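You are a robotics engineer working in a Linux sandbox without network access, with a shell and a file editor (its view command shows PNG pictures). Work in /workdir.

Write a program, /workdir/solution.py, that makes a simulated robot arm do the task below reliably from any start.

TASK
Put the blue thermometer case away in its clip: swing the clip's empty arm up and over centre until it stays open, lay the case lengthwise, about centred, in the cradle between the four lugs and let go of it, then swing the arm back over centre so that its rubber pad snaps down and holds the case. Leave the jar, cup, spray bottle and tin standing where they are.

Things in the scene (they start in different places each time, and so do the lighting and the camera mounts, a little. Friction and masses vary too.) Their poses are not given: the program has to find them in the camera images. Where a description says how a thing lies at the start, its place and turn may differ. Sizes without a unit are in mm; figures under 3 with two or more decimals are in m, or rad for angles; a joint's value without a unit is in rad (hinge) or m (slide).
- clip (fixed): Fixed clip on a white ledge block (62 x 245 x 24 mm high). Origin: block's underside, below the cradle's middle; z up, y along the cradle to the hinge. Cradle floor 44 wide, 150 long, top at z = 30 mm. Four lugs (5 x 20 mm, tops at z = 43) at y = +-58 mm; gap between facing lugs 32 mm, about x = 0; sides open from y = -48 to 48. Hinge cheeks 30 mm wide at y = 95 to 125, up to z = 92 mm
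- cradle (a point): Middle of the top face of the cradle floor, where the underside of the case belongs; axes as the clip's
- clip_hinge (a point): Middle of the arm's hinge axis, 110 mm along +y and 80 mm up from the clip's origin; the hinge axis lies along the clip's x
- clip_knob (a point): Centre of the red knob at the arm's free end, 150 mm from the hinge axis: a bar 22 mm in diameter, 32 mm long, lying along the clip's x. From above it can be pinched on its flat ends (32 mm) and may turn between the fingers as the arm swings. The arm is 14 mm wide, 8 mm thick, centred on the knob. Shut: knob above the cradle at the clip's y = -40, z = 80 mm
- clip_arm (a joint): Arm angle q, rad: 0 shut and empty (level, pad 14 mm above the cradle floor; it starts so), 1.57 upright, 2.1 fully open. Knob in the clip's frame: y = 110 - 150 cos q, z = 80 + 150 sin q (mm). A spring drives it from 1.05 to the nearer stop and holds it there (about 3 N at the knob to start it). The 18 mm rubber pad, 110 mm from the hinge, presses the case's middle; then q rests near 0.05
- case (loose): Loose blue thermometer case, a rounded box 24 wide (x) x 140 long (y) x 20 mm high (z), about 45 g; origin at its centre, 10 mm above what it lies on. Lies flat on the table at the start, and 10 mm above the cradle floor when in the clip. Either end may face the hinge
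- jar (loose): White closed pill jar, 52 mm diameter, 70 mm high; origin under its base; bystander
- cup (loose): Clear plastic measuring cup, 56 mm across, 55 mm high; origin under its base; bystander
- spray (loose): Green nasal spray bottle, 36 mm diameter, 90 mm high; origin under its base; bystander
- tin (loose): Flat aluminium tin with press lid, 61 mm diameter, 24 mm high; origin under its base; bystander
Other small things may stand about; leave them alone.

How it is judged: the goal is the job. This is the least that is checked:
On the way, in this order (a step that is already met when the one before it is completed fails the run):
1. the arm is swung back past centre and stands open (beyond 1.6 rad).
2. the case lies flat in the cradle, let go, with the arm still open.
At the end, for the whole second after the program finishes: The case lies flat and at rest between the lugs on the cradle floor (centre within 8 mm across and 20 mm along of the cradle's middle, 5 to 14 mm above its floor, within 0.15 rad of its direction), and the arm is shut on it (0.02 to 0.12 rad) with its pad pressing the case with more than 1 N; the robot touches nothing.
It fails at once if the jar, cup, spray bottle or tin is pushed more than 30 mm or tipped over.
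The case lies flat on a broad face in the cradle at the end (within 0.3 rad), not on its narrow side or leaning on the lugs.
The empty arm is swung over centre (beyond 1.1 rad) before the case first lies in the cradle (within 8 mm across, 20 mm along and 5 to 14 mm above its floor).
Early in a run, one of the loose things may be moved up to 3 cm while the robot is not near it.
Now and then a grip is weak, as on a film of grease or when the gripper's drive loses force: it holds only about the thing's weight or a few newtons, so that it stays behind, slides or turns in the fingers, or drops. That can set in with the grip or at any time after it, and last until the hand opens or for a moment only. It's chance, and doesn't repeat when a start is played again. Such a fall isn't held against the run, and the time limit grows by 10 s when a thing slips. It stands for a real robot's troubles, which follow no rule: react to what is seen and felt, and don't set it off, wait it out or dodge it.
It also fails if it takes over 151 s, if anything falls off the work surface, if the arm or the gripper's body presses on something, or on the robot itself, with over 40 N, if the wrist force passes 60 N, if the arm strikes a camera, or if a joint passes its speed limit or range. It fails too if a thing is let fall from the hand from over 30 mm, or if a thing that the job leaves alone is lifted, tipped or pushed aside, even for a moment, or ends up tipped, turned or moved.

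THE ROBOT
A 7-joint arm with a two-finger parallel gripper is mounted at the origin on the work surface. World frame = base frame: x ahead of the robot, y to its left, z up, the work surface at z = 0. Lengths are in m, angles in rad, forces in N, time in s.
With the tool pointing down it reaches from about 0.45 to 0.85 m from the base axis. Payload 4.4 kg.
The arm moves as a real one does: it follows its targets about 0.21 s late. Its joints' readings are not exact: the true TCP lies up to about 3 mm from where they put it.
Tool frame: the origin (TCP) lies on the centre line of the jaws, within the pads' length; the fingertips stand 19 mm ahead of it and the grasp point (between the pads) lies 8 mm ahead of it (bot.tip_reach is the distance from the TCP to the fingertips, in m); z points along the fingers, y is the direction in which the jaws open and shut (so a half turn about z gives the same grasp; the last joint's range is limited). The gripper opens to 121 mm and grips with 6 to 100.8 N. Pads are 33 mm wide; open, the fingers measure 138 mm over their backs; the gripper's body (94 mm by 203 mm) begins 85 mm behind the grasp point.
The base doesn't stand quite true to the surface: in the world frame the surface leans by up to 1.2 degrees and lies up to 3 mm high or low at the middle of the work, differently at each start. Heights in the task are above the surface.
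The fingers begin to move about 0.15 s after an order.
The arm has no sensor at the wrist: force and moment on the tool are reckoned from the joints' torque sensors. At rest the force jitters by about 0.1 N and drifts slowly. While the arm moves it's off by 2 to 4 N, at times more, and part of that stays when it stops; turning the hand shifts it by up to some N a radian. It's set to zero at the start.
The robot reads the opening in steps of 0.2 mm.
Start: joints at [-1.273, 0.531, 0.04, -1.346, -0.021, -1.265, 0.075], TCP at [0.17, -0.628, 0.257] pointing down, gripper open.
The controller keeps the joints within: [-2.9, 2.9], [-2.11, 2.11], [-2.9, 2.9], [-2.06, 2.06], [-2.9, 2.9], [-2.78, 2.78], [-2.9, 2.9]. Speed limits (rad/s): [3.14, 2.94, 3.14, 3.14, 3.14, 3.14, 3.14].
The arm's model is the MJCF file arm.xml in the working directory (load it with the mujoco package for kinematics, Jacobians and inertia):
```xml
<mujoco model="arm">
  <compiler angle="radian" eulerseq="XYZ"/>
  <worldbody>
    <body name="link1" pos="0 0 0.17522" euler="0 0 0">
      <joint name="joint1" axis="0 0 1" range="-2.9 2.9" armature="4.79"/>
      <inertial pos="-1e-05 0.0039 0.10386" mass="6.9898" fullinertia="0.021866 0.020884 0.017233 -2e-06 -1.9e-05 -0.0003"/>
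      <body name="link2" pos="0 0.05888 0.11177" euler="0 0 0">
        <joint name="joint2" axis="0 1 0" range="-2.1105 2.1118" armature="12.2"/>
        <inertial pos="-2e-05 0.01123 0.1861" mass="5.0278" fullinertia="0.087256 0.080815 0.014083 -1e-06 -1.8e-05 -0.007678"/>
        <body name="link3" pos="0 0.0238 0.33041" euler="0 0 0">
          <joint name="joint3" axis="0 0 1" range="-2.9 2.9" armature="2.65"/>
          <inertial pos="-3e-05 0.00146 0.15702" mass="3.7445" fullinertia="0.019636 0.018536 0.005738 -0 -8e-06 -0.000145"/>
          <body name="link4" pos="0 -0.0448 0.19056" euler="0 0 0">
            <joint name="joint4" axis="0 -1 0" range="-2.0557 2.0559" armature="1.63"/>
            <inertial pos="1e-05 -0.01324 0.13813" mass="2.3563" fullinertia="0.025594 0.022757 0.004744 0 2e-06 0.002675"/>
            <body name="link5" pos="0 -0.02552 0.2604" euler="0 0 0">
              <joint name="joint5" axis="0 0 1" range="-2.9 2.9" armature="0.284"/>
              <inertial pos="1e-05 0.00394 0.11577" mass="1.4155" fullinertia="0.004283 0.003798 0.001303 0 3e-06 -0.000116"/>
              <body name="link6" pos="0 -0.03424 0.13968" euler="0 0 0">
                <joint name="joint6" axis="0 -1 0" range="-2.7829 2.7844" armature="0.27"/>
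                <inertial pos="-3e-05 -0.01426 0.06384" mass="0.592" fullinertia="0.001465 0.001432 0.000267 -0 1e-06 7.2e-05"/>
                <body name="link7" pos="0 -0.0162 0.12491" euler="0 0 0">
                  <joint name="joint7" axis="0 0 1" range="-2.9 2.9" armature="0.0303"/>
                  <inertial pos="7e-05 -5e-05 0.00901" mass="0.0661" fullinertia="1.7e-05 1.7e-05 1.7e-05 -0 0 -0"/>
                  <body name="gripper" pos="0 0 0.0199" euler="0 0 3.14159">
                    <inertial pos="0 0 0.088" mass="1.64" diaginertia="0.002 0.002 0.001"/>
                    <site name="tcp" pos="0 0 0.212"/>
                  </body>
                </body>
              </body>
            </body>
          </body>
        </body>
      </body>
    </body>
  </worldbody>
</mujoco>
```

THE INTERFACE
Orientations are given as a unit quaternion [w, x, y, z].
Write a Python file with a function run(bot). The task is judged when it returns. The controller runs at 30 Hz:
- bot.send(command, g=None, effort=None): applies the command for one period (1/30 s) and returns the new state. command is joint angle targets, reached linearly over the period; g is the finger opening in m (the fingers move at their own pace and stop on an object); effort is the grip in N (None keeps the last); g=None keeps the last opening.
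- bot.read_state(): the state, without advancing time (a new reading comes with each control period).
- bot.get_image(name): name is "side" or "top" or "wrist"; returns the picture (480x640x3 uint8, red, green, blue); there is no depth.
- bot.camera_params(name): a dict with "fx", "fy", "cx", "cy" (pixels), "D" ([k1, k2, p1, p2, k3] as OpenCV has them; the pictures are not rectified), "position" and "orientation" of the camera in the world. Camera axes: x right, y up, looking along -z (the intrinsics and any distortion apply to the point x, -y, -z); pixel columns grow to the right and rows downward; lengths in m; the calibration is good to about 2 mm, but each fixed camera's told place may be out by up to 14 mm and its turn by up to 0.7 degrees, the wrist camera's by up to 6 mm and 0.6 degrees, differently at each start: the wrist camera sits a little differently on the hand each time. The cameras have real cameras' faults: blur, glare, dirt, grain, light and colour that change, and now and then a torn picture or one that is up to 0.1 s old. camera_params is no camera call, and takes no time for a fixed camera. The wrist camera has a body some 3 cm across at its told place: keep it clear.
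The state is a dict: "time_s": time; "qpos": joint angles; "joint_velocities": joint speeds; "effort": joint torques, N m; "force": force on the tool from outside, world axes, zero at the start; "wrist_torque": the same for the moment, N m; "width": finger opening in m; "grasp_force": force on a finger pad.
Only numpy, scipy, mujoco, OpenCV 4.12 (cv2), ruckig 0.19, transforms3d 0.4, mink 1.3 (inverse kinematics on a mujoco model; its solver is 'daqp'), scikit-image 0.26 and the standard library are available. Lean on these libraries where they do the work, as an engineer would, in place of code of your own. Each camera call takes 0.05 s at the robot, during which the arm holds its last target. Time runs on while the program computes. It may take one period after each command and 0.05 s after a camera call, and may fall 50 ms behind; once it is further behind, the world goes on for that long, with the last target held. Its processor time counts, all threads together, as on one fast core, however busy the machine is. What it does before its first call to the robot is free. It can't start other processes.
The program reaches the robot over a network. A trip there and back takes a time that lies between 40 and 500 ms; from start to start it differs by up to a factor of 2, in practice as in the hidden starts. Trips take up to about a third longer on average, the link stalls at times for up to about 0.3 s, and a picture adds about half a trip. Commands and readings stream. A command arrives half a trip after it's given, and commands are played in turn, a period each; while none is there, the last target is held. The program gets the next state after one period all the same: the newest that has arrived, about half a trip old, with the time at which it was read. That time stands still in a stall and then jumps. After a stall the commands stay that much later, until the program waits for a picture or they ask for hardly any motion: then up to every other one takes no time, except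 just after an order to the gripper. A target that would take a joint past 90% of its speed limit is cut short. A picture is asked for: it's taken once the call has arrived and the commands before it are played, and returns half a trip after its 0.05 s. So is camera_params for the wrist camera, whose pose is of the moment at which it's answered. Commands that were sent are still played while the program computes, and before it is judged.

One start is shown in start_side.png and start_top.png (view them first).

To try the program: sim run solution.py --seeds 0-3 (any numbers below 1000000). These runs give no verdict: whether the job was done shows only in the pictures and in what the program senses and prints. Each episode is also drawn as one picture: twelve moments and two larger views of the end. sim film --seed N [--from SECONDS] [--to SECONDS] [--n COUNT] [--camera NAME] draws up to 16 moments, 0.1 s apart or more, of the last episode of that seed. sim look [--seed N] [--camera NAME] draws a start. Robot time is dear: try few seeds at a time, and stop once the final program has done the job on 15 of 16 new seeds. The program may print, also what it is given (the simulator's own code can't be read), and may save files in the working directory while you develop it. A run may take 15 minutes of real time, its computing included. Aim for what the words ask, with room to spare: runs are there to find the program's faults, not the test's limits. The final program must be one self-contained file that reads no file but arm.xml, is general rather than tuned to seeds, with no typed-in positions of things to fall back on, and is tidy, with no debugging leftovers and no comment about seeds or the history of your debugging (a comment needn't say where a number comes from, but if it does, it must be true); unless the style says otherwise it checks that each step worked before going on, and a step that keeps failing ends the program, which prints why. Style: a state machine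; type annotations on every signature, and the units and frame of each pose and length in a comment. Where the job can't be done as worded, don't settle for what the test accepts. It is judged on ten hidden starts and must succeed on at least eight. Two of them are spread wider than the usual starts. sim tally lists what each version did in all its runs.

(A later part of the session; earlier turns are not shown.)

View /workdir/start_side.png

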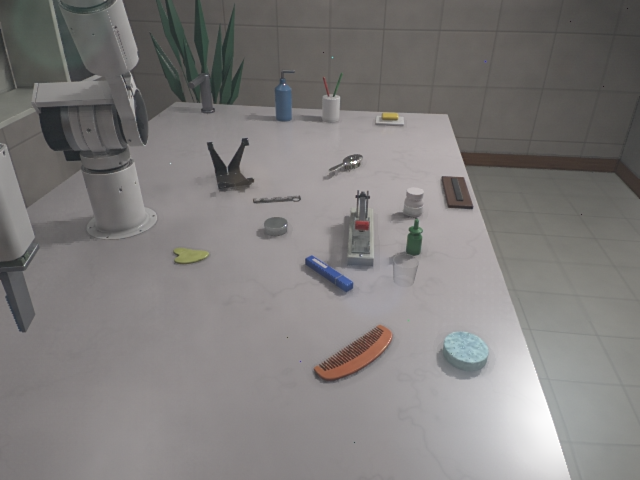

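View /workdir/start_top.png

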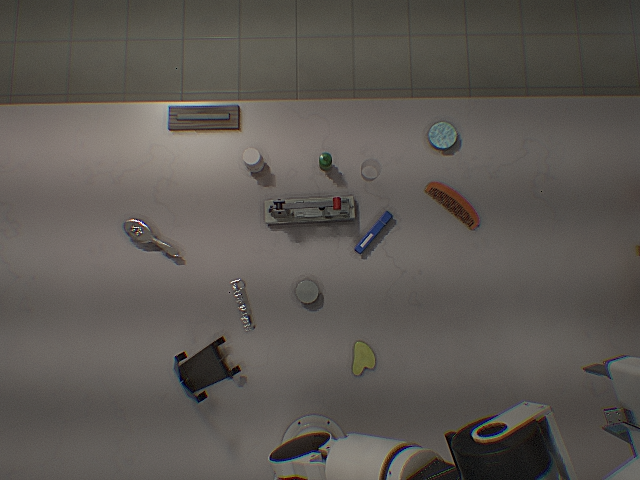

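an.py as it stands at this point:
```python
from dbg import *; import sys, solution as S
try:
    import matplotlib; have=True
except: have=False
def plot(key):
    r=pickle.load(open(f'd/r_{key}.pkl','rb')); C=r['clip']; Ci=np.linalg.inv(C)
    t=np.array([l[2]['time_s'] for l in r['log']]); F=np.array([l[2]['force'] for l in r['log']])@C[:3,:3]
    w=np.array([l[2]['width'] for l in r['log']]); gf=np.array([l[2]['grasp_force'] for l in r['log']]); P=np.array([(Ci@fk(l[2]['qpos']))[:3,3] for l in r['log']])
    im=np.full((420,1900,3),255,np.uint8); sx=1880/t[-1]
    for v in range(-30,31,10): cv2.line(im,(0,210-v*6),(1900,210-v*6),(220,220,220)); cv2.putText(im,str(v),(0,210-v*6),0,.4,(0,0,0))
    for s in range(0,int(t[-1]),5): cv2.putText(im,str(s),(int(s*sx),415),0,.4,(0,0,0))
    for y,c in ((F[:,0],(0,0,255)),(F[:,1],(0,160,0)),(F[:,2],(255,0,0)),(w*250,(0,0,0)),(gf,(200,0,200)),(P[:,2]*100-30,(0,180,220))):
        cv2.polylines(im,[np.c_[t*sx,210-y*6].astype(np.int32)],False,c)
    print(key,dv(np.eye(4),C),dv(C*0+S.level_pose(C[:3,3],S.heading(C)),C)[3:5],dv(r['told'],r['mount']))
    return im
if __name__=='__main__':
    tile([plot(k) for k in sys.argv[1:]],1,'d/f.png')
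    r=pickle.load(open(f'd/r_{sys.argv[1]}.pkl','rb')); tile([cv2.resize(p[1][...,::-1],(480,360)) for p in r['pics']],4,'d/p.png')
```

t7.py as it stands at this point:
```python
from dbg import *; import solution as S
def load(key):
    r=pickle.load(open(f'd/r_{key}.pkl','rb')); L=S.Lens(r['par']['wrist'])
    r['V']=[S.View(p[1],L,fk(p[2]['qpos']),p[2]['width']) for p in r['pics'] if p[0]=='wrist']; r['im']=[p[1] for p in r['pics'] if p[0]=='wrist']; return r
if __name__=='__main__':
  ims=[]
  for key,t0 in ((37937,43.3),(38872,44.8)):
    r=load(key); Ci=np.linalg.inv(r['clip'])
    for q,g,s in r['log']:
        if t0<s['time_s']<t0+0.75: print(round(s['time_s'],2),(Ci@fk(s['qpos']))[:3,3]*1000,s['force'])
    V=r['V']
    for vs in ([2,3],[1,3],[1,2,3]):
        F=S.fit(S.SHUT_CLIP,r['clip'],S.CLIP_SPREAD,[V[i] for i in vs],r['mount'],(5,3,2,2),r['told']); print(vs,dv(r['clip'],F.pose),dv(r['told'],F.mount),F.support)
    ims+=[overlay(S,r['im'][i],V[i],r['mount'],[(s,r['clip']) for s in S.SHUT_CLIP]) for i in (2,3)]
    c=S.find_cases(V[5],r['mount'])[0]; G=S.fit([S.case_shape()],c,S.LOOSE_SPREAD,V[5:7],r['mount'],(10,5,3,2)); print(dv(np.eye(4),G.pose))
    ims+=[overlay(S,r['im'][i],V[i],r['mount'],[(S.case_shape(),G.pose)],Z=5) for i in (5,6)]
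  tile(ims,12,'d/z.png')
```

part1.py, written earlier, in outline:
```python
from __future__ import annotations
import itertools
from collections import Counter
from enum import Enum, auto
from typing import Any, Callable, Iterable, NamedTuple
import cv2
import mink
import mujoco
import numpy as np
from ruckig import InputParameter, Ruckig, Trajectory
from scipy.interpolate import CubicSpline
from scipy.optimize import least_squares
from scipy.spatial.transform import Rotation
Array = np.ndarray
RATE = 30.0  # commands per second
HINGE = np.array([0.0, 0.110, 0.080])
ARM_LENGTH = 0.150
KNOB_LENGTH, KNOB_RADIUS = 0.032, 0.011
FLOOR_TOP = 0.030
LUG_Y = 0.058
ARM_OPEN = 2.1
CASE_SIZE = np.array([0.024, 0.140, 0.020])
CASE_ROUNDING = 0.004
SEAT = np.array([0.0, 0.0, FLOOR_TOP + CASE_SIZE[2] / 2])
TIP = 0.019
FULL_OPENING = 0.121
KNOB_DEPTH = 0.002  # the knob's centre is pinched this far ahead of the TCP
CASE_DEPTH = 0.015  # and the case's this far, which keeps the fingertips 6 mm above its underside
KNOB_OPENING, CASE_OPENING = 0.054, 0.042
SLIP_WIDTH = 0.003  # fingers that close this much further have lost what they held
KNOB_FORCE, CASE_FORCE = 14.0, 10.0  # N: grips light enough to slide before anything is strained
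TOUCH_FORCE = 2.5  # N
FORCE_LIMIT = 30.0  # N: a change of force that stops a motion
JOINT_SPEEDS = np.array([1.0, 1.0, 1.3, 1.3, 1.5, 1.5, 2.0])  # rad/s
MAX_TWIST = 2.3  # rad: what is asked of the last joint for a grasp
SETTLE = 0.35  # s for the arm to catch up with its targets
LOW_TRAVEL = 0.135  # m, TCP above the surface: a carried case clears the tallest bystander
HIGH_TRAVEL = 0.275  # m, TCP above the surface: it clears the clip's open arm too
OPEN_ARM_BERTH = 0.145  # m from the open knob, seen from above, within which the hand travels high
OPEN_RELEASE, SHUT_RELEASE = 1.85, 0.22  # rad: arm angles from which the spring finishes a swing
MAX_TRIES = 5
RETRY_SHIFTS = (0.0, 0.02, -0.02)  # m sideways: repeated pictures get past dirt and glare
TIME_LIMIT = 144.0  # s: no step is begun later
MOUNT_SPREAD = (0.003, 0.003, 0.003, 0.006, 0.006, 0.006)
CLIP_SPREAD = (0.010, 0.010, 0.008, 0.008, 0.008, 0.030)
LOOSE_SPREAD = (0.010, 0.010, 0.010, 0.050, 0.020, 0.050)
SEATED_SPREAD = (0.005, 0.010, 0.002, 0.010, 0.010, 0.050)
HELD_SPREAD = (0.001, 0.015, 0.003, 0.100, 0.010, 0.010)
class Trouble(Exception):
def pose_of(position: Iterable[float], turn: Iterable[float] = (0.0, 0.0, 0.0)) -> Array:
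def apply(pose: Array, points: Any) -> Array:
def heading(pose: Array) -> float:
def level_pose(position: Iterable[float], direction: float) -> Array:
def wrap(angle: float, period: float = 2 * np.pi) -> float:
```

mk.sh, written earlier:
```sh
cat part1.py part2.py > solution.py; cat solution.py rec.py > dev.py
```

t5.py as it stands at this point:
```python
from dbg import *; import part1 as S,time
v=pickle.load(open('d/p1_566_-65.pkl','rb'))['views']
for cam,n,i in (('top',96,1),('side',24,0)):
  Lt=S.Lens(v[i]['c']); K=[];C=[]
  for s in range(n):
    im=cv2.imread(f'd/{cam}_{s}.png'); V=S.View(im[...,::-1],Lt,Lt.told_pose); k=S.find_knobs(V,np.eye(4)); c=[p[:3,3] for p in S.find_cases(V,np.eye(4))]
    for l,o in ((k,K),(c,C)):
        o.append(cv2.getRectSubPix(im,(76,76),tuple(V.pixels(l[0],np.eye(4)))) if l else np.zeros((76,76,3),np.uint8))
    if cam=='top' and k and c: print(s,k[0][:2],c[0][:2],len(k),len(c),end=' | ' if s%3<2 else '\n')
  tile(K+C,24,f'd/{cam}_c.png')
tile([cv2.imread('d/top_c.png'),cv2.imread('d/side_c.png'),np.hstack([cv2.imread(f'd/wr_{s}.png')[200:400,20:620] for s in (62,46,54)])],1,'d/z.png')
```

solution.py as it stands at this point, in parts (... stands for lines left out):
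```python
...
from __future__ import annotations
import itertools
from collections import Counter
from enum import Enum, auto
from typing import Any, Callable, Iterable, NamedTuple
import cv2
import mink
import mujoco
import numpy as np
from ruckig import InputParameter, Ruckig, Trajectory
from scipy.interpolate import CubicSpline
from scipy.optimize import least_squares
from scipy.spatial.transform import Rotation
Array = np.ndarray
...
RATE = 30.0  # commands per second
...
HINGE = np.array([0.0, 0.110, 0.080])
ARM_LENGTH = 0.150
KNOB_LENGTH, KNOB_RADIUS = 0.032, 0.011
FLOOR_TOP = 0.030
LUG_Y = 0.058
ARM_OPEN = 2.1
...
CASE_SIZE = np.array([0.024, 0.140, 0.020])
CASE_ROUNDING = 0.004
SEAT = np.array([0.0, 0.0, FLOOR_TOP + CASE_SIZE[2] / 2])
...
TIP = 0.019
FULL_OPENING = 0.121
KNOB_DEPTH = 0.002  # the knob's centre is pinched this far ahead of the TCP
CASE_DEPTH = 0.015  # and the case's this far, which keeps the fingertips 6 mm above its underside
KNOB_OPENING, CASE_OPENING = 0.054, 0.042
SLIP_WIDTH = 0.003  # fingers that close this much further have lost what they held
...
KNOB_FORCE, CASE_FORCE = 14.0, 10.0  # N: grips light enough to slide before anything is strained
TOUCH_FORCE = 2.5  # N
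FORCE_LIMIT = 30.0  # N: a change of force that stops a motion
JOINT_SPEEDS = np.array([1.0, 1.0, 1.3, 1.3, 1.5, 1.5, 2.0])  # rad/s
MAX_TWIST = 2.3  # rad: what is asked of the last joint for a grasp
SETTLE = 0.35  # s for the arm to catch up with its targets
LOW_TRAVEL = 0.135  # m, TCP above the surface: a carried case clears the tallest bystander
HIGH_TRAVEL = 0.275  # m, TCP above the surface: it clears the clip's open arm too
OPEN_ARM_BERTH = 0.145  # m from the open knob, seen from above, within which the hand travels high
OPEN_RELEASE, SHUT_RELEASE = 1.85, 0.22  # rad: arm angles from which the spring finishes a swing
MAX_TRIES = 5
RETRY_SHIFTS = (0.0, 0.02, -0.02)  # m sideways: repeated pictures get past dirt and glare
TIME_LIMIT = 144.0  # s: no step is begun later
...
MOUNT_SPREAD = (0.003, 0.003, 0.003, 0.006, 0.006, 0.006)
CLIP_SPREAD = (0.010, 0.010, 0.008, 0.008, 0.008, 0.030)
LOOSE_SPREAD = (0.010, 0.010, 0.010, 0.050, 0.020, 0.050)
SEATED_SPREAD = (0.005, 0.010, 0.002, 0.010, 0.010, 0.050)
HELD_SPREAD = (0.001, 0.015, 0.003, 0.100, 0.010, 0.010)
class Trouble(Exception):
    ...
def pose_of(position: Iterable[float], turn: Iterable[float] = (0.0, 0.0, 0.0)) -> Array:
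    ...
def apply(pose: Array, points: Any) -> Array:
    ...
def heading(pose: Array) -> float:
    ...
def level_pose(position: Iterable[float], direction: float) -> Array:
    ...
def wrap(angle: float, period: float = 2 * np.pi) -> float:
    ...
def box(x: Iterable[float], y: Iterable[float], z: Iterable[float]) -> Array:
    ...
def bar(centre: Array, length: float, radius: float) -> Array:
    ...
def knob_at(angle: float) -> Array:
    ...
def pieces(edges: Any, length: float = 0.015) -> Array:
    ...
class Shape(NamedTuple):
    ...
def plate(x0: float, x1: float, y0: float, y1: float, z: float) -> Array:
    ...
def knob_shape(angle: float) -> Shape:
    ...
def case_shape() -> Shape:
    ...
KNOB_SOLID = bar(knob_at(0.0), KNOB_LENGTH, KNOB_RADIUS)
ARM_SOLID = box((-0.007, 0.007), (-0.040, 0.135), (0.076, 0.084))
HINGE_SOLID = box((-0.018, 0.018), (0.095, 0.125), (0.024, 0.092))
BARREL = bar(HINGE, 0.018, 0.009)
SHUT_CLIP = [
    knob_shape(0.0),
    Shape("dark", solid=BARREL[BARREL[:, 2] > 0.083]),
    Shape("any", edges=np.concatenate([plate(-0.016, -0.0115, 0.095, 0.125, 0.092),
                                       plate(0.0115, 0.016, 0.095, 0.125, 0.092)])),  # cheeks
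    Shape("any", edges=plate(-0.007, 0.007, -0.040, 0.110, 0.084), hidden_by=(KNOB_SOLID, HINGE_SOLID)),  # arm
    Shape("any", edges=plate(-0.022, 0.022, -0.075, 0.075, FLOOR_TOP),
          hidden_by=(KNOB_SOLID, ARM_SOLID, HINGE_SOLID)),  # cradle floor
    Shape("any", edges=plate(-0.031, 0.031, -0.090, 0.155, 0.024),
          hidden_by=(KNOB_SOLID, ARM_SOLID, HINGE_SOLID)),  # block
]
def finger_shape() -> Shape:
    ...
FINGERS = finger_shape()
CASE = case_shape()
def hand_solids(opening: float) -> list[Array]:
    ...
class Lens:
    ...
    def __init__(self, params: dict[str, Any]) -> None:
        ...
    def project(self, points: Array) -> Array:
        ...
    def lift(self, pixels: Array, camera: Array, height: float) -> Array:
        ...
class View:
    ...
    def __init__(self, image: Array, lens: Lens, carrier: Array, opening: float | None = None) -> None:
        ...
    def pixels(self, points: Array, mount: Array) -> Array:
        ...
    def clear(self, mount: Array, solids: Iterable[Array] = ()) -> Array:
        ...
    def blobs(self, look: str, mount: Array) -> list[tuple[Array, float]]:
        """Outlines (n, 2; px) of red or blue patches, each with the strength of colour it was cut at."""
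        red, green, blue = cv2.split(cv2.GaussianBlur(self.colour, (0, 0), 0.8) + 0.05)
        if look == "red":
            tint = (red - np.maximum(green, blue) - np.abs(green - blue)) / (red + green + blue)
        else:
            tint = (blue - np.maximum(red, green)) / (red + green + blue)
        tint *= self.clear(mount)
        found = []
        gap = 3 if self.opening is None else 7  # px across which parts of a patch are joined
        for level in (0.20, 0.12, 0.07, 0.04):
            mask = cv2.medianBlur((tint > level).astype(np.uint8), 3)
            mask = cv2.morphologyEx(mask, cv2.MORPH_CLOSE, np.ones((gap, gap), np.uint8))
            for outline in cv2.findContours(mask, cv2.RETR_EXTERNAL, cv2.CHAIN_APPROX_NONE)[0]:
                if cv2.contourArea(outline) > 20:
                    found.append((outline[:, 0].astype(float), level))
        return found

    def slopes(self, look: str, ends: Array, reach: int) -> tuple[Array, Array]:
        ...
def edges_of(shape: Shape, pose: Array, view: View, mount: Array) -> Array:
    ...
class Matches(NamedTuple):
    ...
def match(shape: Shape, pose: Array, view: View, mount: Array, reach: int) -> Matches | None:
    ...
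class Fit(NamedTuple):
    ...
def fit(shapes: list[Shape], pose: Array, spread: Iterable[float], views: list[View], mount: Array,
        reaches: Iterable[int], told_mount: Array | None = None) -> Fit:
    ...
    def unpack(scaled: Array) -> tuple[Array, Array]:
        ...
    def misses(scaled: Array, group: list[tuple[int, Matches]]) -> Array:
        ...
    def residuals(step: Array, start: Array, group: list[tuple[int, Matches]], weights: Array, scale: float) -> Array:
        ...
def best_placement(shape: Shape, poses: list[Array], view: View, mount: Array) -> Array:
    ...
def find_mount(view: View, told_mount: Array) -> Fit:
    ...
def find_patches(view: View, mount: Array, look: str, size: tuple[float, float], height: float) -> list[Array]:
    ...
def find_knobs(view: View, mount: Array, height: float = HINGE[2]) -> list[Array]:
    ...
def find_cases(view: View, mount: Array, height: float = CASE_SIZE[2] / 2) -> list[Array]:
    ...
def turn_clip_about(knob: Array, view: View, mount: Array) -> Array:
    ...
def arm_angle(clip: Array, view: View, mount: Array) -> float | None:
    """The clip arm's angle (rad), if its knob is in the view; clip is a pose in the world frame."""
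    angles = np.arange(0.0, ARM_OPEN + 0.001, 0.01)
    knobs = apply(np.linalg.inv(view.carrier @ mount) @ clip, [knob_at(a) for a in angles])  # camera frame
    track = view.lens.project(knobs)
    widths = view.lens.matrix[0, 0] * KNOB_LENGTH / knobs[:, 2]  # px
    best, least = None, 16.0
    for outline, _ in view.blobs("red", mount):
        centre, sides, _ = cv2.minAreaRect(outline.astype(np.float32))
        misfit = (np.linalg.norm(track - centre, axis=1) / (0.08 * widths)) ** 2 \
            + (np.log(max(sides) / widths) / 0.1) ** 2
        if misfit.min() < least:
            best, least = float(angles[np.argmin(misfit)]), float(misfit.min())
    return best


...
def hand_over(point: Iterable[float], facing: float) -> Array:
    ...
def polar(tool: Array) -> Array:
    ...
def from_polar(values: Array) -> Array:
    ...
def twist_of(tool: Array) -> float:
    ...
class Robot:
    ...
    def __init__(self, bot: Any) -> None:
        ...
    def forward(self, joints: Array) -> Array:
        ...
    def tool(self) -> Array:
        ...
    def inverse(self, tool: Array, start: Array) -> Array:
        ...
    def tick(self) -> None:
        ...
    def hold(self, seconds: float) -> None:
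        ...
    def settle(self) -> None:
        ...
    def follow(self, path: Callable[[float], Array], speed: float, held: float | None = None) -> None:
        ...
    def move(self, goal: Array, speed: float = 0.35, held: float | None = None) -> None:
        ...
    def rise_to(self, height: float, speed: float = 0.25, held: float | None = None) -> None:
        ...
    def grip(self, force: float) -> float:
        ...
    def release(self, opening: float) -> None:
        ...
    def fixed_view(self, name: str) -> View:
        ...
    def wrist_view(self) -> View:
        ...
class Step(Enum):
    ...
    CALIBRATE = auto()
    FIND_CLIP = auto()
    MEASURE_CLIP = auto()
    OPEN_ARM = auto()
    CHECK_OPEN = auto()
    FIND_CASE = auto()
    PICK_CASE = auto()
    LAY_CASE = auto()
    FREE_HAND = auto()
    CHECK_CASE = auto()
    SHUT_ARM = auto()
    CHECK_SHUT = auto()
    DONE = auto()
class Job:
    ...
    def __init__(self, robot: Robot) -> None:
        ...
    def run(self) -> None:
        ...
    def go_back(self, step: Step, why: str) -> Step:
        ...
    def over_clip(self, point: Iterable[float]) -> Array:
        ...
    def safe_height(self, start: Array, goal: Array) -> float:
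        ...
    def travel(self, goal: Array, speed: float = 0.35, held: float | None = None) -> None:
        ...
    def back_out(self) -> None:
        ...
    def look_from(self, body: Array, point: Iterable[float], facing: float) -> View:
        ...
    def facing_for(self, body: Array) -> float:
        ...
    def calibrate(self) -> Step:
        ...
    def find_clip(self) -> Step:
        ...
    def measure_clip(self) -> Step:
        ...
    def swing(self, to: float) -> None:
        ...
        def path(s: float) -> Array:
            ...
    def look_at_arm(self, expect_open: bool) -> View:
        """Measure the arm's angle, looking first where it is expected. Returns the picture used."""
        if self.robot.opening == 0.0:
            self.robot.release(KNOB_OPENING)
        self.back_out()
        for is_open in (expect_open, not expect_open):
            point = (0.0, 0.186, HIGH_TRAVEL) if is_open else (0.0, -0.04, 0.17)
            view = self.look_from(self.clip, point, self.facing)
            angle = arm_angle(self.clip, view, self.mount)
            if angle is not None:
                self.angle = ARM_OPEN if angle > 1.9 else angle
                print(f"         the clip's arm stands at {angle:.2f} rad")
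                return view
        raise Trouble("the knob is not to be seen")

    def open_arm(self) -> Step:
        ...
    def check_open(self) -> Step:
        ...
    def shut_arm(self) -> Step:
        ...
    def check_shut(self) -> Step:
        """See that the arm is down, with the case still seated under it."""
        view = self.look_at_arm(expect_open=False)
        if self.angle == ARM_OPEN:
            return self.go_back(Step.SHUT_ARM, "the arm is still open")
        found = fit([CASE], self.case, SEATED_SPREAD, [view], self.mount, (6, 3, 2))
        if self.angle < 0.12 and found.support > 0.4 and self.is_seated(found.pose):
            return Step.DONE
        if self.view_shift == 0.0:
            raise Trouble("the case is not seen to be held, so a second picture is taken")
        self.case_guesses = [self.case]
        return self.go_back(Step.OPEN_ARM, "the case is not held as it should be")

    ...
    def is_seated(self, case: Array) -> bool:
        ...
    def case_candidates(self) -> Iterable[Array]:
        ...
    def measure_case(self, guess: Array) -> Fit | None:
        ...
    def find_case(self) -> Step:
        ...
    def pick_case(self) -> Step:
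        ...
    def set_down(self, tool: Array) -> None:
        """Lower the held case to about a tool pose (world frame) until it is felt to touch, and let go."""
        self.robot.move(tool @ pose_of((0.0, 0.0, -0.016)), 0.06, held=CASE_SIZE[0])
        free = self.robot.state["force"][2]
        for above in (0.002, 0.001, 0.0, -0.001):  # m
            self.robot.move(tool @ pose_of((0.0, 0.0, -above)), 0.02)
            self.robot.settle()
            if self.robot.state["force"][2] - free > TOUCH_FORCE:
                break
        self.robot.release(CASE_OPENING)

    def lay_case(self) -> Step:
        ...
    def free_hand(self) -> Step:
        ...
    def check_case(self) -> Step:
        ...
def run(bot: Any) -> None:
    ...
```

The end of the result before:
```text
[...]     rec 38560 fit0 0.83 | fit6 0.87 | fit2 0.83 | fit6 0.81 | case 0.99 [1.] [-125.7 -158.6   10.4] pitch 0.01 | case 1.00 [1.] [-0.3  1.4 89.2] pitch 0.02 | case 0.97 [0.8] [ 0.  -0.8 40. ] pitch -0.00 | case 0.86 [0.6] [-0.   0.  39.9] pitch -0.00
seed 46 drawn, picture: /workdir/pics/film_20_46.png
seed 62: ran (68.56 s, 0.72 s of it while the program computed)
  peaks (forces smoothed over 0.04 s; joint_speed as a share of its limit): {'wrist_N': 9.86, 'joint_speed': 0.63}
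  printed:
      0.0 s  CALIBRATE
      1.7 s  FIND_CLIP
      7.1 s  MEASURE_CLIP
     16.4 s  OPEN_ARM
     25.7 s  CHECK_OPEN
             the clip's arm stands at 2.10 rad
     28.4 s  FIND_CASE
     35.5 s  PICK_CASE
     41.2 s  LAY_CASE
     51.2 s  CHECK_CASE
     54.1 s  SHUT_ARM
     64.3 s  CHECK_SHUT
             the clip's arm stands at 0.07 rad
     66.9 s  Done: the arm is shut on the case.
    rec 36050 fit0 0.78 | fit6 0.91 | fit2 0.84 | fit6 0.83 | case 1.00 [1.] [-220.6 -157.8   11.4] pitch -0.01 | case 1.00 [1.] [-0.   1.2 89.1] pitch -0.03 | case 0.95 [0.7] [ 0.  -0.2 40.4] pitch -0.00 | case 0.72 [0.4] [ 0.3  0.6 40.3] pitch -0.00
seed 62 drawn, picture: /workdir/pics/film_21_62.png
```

```bash
cd /workdir; python an.py 40284 36664; cat > t12.py <<'E'
from t7 import *
r=load(40284); V=r['V'][5]; mt=r['mount']
for o,l in V.blobs('red',mt): print(l,cv2.minAreaRect(o.astype(np.float32)))
print(V.pixels(S.apply(r['clip'],[S.knob_at(a) for a in (1.79,2.1)]),mt))
tile([r['im'][i][...,::-1] for i in (5,6,8)],3,'d/z.png')
E
python t12.py
```

View /workdir/d/z.png

View /workdir/d/f.png

```text
40284 [ 484.2138 -121.03     -0.129    -0.0169    0.2483  -15.3337] [-0.0497  0.2431] [-0.9944  2.0297  4.4413 -0.0353 -0.0464  0.2609]
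36664 [525.9365  47.6322   0.4226   0.9575  -0.6767  -5.2246] [ 0.987  -0.6322] [ 0.9738  3.5329  4.2434  0.356  -0.1553 -0.3367]
0.2 ((584.51220703125, 307.8902893066406), (3.279649019241333, 10.619816780090332), 51.34019470214844)
0.2 ((319.0, 263.0), (30.0, 48.0), 90.0)
0.2 ((318.0, 179.0), (14.0, 22.0), 90.0)
0.2 ((325.1800231933594, 133.24000549316406), (11.0, 4.400000095367432), 53.13010025024414)
0.12 ((586.300048828125, 306.0999450683594), (10.304197311401367, 17.2459716796875), 49.398704528808594)
0.12 ((319.0, 263.0), (32.0, 50.0), 90.0)
0.12 ((319.20001220703125, 180.60000610351562), (25.043960571289062, 19.677396774291992), 26.56505012512207)
0.12 ((322.0746154785156, 132.58287048339844), (30.16876983642578, 12.403883934020996), 3.012787342071533)
0.07 ((589.8656005859375, 309.8861999511719), (20.180051803588867, 21.840961456298828), 85.2363510131836)
0.07 ((631.5000610351562, 276.0000305175781), (3.535533905029297, 10.60660171508789), 45.0)
0.07 ((319.0, 263.0), (34.0, 52.0), 90.0)
0.07 ((318.5, 195.5), (51.0, 25.0), 90.0)
0.07 ((322.0, 133.5), (17.0, 32.0), 90.0)
0.04 ((608.8536987304688, 293.81707763671875), (22.64519500732422, 69.34114837646484), 51.34019470214844)
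0.04 ((319.5, 263.0), (36.0, 53.0), 90.0)
0.04 ((318.0, 195.5), (53.0, 26.0), 90.0)
0.04 ((317.7970275878906, 135.0297088623047), (36.267024993896484, 27.322641372680664), 32.27564239501953)
[[316.54   196.0695]
 [316.935  260.3301]]
```

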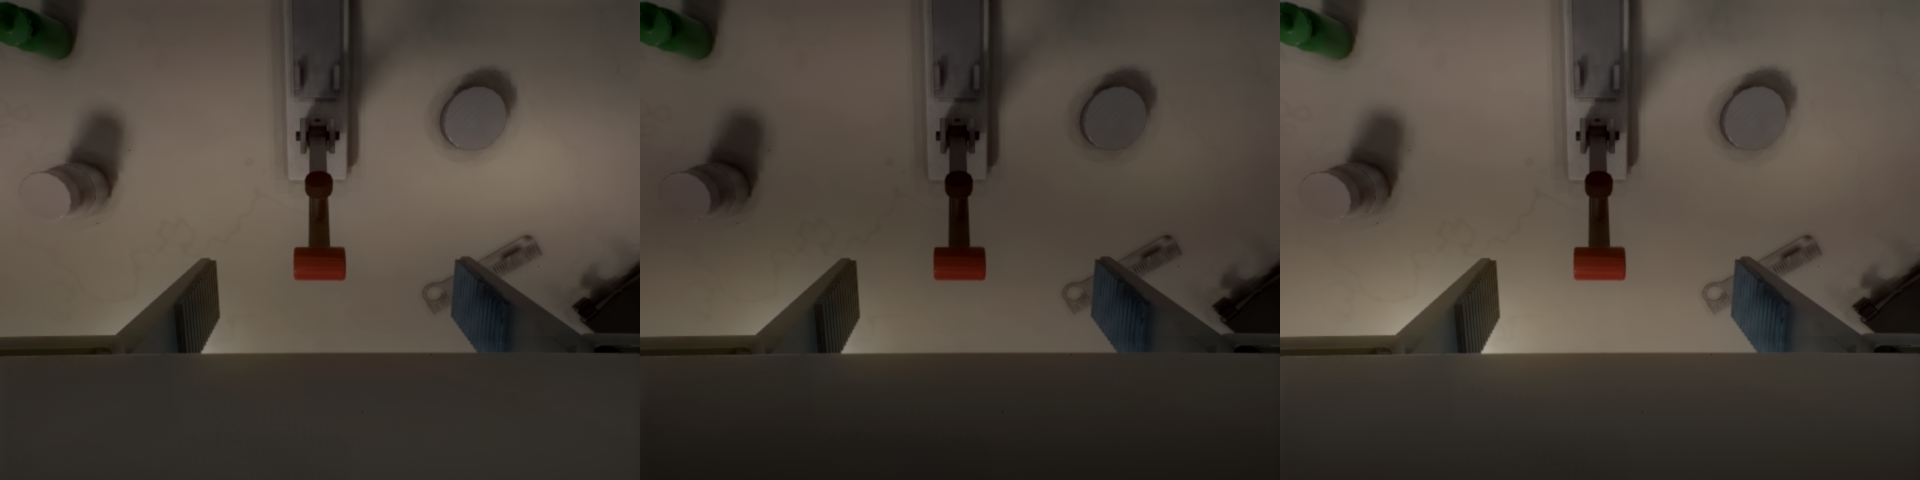

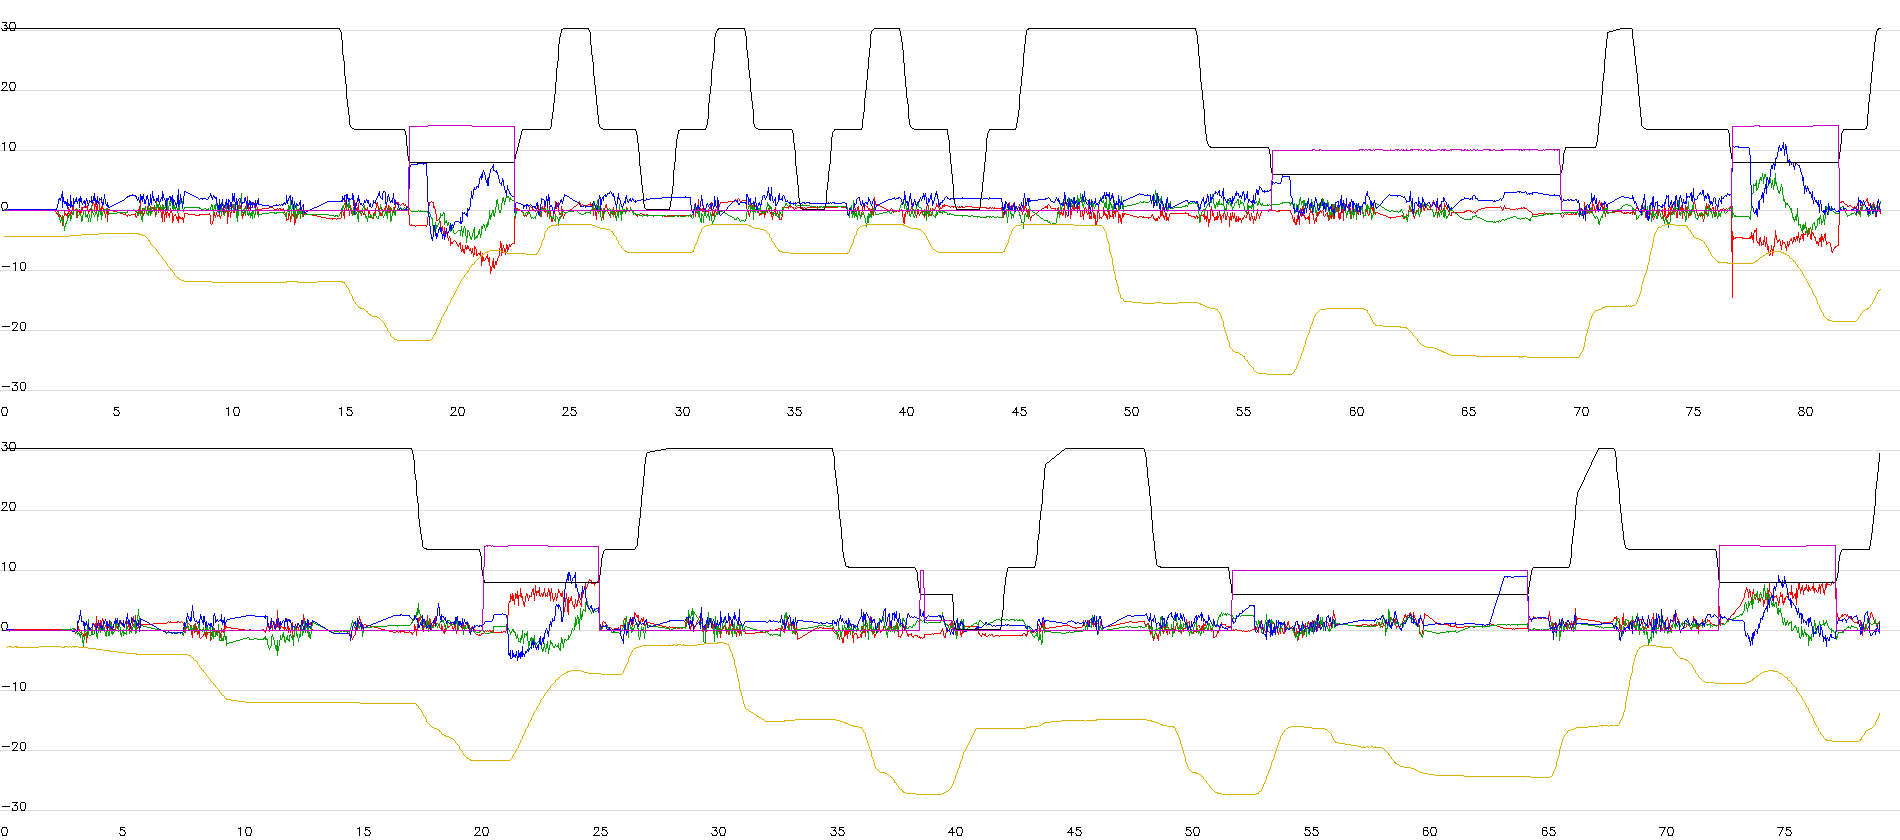

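```bash
cd /workdir; python - <<'E'
s=open('part1.py').read()
def rep(a,b):
    global s
    assert a in s,a
    s=s.replace(a,b)
rep('''        red, green, blue = cv2.split(cv2.GaussianBlur(self.colour, (0, 0), 0.8) + 0.05)
        if look == "red":
            tint = (red - np.maximum(green, blue) - np.abs(green - blue)) / (red + green + blue)
        else:
            tint = (blue - np.maximum(red, green)) / (red + green + blue)
        tint *= self.clear(mount)''','''        red, green, blue = cv2.split(cv2.GaussianBlur(self.colour, (0, 0), 0.8))
        if look == "red":
            tint = red - np.maximum(green, blue) - np.abs(green - blue)  # orange counts for less
        else:
            tint = blue - np.maximum(red, green)
        tint *= self.clear(mount) / (red + green + blue + 0.6)  # the offset mutes the cast of black things''')
rep("(0.20, 0.12, 0.07, 0.04)","(0.16, 0.10, 0.06, 0.035)")
open('part1.py','w').write(s)
s=open('part2.py').read()
rep('''    """The clip arm's angle (rad), if its knob is in the view; clip is a pose in the world frame."""
    angles = np.arange(0.0, ARM_OPEN + 0.001, 0.01)''','''    """The angle (rad) at which the arm of the clip (pose, world frame) rests, if its knob is in view.

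    The spring leaves it either fully open, or down on its stop or on whatever lies under the pad.
    """
    angles = np.r_[np.arange(0.0, 0.45, 0.01), ARM_OPEN]''')
rep('''    best, least = None, 16.0
    for outline, _ in view.blobs("red", mount):
        centre, sides, _ = cv2.minAreaRect(outline.astype(np.float32))
        misfit = (np.linalg.norm(track - centre, axis=1) / (0.08 * widths)) ** 2 \\
            + (np.log(max(sides) / widths) / 0.1) ** 2
''','''    best, least = None, 24.0
    for outline, level in view.blobs("red", mount):
        centre, sides, _ = cv2.minAreaRect(outline.astype(np.float32))
        misfit = ((np.linalg.norm(track - centre, axis=1) / (0.08 * widths)) ** 2
                  + (np.log(max(sides) / (0.95 * widths)) / 0.1) ** 2 - 2 * np.log(level))
''')
rep("self.angle = ARM_OPEN if angle > 1.9 else angle","self.angle = angle")
rep("(0.002, 0.001, 0.0, -0.001)","(0.0015, 0.0003, -0.0009, -0.002)")
rep("self.angle < 0.12 and","self.angle <= 0.13 and")
open('part2.py','w').write(s)
E
sh mk.sh; cp solution.py part1_all.py; sed -i 's/import part1 as S/import solution as S/' t5.py; python t5.py >/dev/null; cat > t13.py <<'E'
from t7 import *
import glob
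for k in (37937,36664,39878,40809,40284,38560,36050):
    r=load(k); print(k,[S.arm_angle(r['clip'],V,r['mount']) for V in r['V'][1:]],[len(S.find_cases(V,r['mount'])) for V in r['V'][1:]])
E
python t13.py
cat > inj.py <<'E'

def inject(p, get_job, plan):
    send=p.send; st={'n':0,'done':set()}
    def s2(q,g=None,effort=None):
        job=get_job()
        if job is not None and g==0.0 and p.log:
            w=p.log[-1][2]['width']; loc=apply(np.linalg.inv(job.clip),job.robot.forward(np.array(q))[:3,3])
            ang=np.arctan2(loc[2]-.082,.11-loc[1]); key=None
            if 0.030<w<0.034:
                up=job.grasp[0,3]==0
                if up and ang>plan[0]: key='o'
                if not up and ang<plan[2]: key='c'
            elif 0.022<w<0.026 and loc[2]>.12 and np.hypot(*loc[:2])<plan[1]: key='d'
            if key and key not in st['done']: st['done'].add(key); st['n']=9; print('   INJECT',key)
        if st['n']>0: st['n']-=1; g=0.040
        return send(q,g,effort)
    p.send=s2
E
for v in A B; do plan="(0.6,0.16,1.4)"; [ $v = B ] && plan="(1.3,0.06,0.9)"; (cat solution.py inj.py; sed "s/^    try:$/    inject(p,lambda: job,$plan)\n    try:/" rec.py) > inj$v.py; done; sim run injA.py --seeds 5; sim run injB.py --seeds 6
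```

View /workdir/d/z.png

```text
37937 [0.01, 0.0, 0.06, 0.06, 2.1, None, None, None, None, 0.06] [0, 0, 0, 0, 1, 1, 1, 2, 1, 0]
36664 [0.09, 0.03, 0.08, 0.06, 2.1, None, None, None, None, None, None, 0.07] [0, 0, 0, 0, 0, 1, 1, 1, 1, 1, 1, 0]
39878 [0.06, 0.02, 0.06, 0.1, 2.1, None, None, None, None, 0.08] [0, 0, 0, 0, 0, 1, 1, 1, 1, 0]
40809 [0.03, 0.02, 0.09, 0.08, 2.1, None, None, None, None, 0.07] [0, 0, 0, 0, 0, 1, 1, 1, 1, 0]
40284 [0.06, 0.02, 0.06, 0.09, 2.1, 2.1, 2.1, 2.1, None, None, None, None, 0.08] [1, 0, 0, 0, 0, 0, 0, 0, 1, 1, 1, 1, 0]
38560 [0.03, 0.01, 0.06, 0.09, 2.1, None, None, None, None, 0.06] [1, 0, 0, 0, 0, 1, 1, 1, 1, 0]
36050 [0.05, 0.03, 0.08, 0.07, 2.1, None, None, None, None, 0.07] [1, 0, 0, 0, 0, 1, 1, 1, 1, 0]
seed 5: ran (74.97 s, 0.82 s of it while the program computed)
  peaks (forces smoothed over 0.04 s; joint_speed as a share of its limit): {'wrist_N': 21.1, 'joint_speed': 0.63}
  printed:
      0.0 s  CALIBRATE
      1.4 s  FIND_CLIP
      6.1 s  MEASURE_CLIP
     14.5 s  OPEN_ARM
       INJECT o
       INJECT d
             trouble: it slipped out of the fingers
     21.1 s  CHECK_OPEN
             the clip's arm stands at 0.00 rad
             trouble: the arm is not open
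     28.4 s  OPEN_ARM
     36.5 s  CHECK_OPEN
             the clip's arm stands at 2.10 rad
     38.9 s  FIND_CASE
     45.2 s  PICK_CASE
       INJECT c
     50.8 s  LAY_CASE
     58.9 s  CHECK_CASE
     61.3 s  SHUT_ARM
     71.2 s  CHECK_SHUT
             the clip's arm stands at 0.07 rad
     73.4 s  Done: the arm is shut on the case.
    rec 37685 fit0 1.00 | fit6 0.85 | fit2 0.82 | fit6 0.77 | case 1.00 [0.9] [ -38.6 -383.7   11.3] pitch 0.01 | case 1.00 [1.5] [-0.4  0.8 88.6] pitch 0.06 | case 0.95 [0.7] [ 0.6 -0.3 42.6] pitch 0.00 | case 0.85 [1.] [ 0.7 -0.6 42.4] pitch 0.00
seed 5 drawn, picture: /workdir/pics/film_22_5.png
1 run
seed 6: ran (123.69 s, 1.07 s of it while the program computed)
  peaks (forces smoothed over 0.04 s; joint_speed as a share of its limit): {'wrist_N': 7.27, 'joint_speed': 0.63}
  printed:
      0.0 s  CALIBRATE
      1.4 s  FIND_CLIP
      6.1 s  MEASURE_CLIP
     15.0 s  OPEN_ARM
       INJECT o
             trouble: it slipped out of the fingers
     22.9 s  CHECK_OPEN
             the clip's arm stands at 2.10 rad
     26.7 s  FIND_CASE
     33.0 s  PICK_CASE
       INJECT c
     38.5 s  LAY_CASE
       INJECT d
             trouble: it slipped out of the fingers
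     40.9 s  FREE_HAND
     42.8 s  FIND_CASE
             trouble: no camera sees the case
     63.5 s  FIND_CASE
             trouble: no camera sees the case
     83.3 s  FIND_CASE
             trouble: no camera sees the case
    102.3 s  FIND_CASE
             trouble: no camera sees the case
    Stopped before FIND_CASE: it was tried 5 times. Last trouble: no camera sees the case.
    rec 38221 fit0 0.89 | fit6 0.85 | fit2 0.86 | fit6 0.78 | case 1.00 [1.1] [  36.5 -292.1   11.7] pitch -0.01 | case 0.55 [1.7] [-78.3 -25.4  17.6] pitch -0.01 | case 0.30 [0.4] [-83.  -25.4  13. ] pitch -0.00 | case 0.52 [-0.3] [-85.5 -10.3 -24.2] pitch -0.01 | case 0.42 [-0.1] [-77.8 -24.6  12.1] pitch 0.01 | case 0.47 [1.8] [-79.2 -25.8  16.1] pitch -0.02 | case 0.16 [0.3] [-77.4 -24.8  12.9] pitch 0.00 | case 0.42 [2.2] [-80.7 -26.4  -0.7] pitch 0.01 | case 0.56 [1.5] [-78.2 -25.2  16.4] pitch -0.01 | case 0.56 [0.9] [-77.7 -25.1  15.6] pitch 0.01 | case 0.15 [0.3] [-83.3 -25.4  12.6] pitch 0.00 | case 0.49 [1.2] [-94.9 -15.  -48.8] pitch 0.01 | case 0.51 [1.5] [-78.2 -25.4  17.6] pitch -0.01 | case 0.55 [0.6] [-82.8 -25.5  13.8] pitch 0.00 | case 0.51 [1.8] [-81.7 -26.   -2.3] pitch 0.02
seed 6 drawn, picture: /workdir/pics/film_23_6.png
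1 run
```

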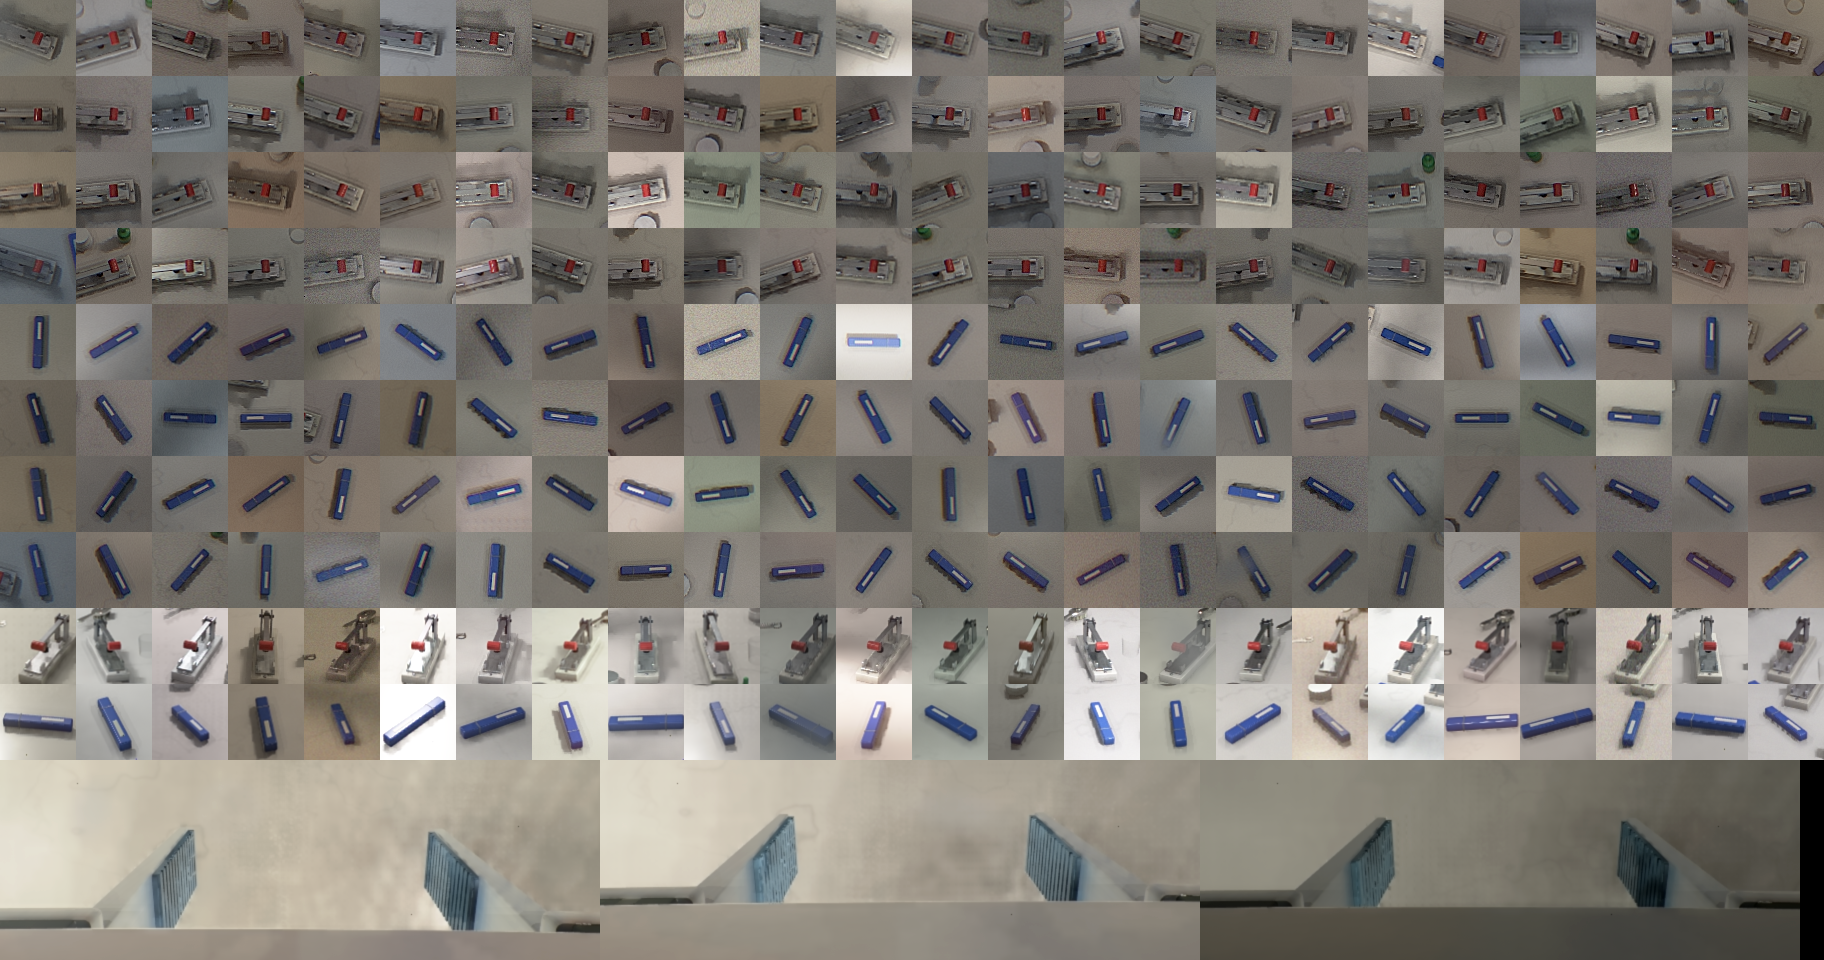

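```bash
cd /workdir; python an.py 38221 >/dev/null; python -c "
from t7 import *
r=load(38221); tile([cv2.resize(p[1][...,::-1],(640,480)) for p in r['pics'][9:15]],3,'d/p.png')"
```

View /workdir/d/p.png

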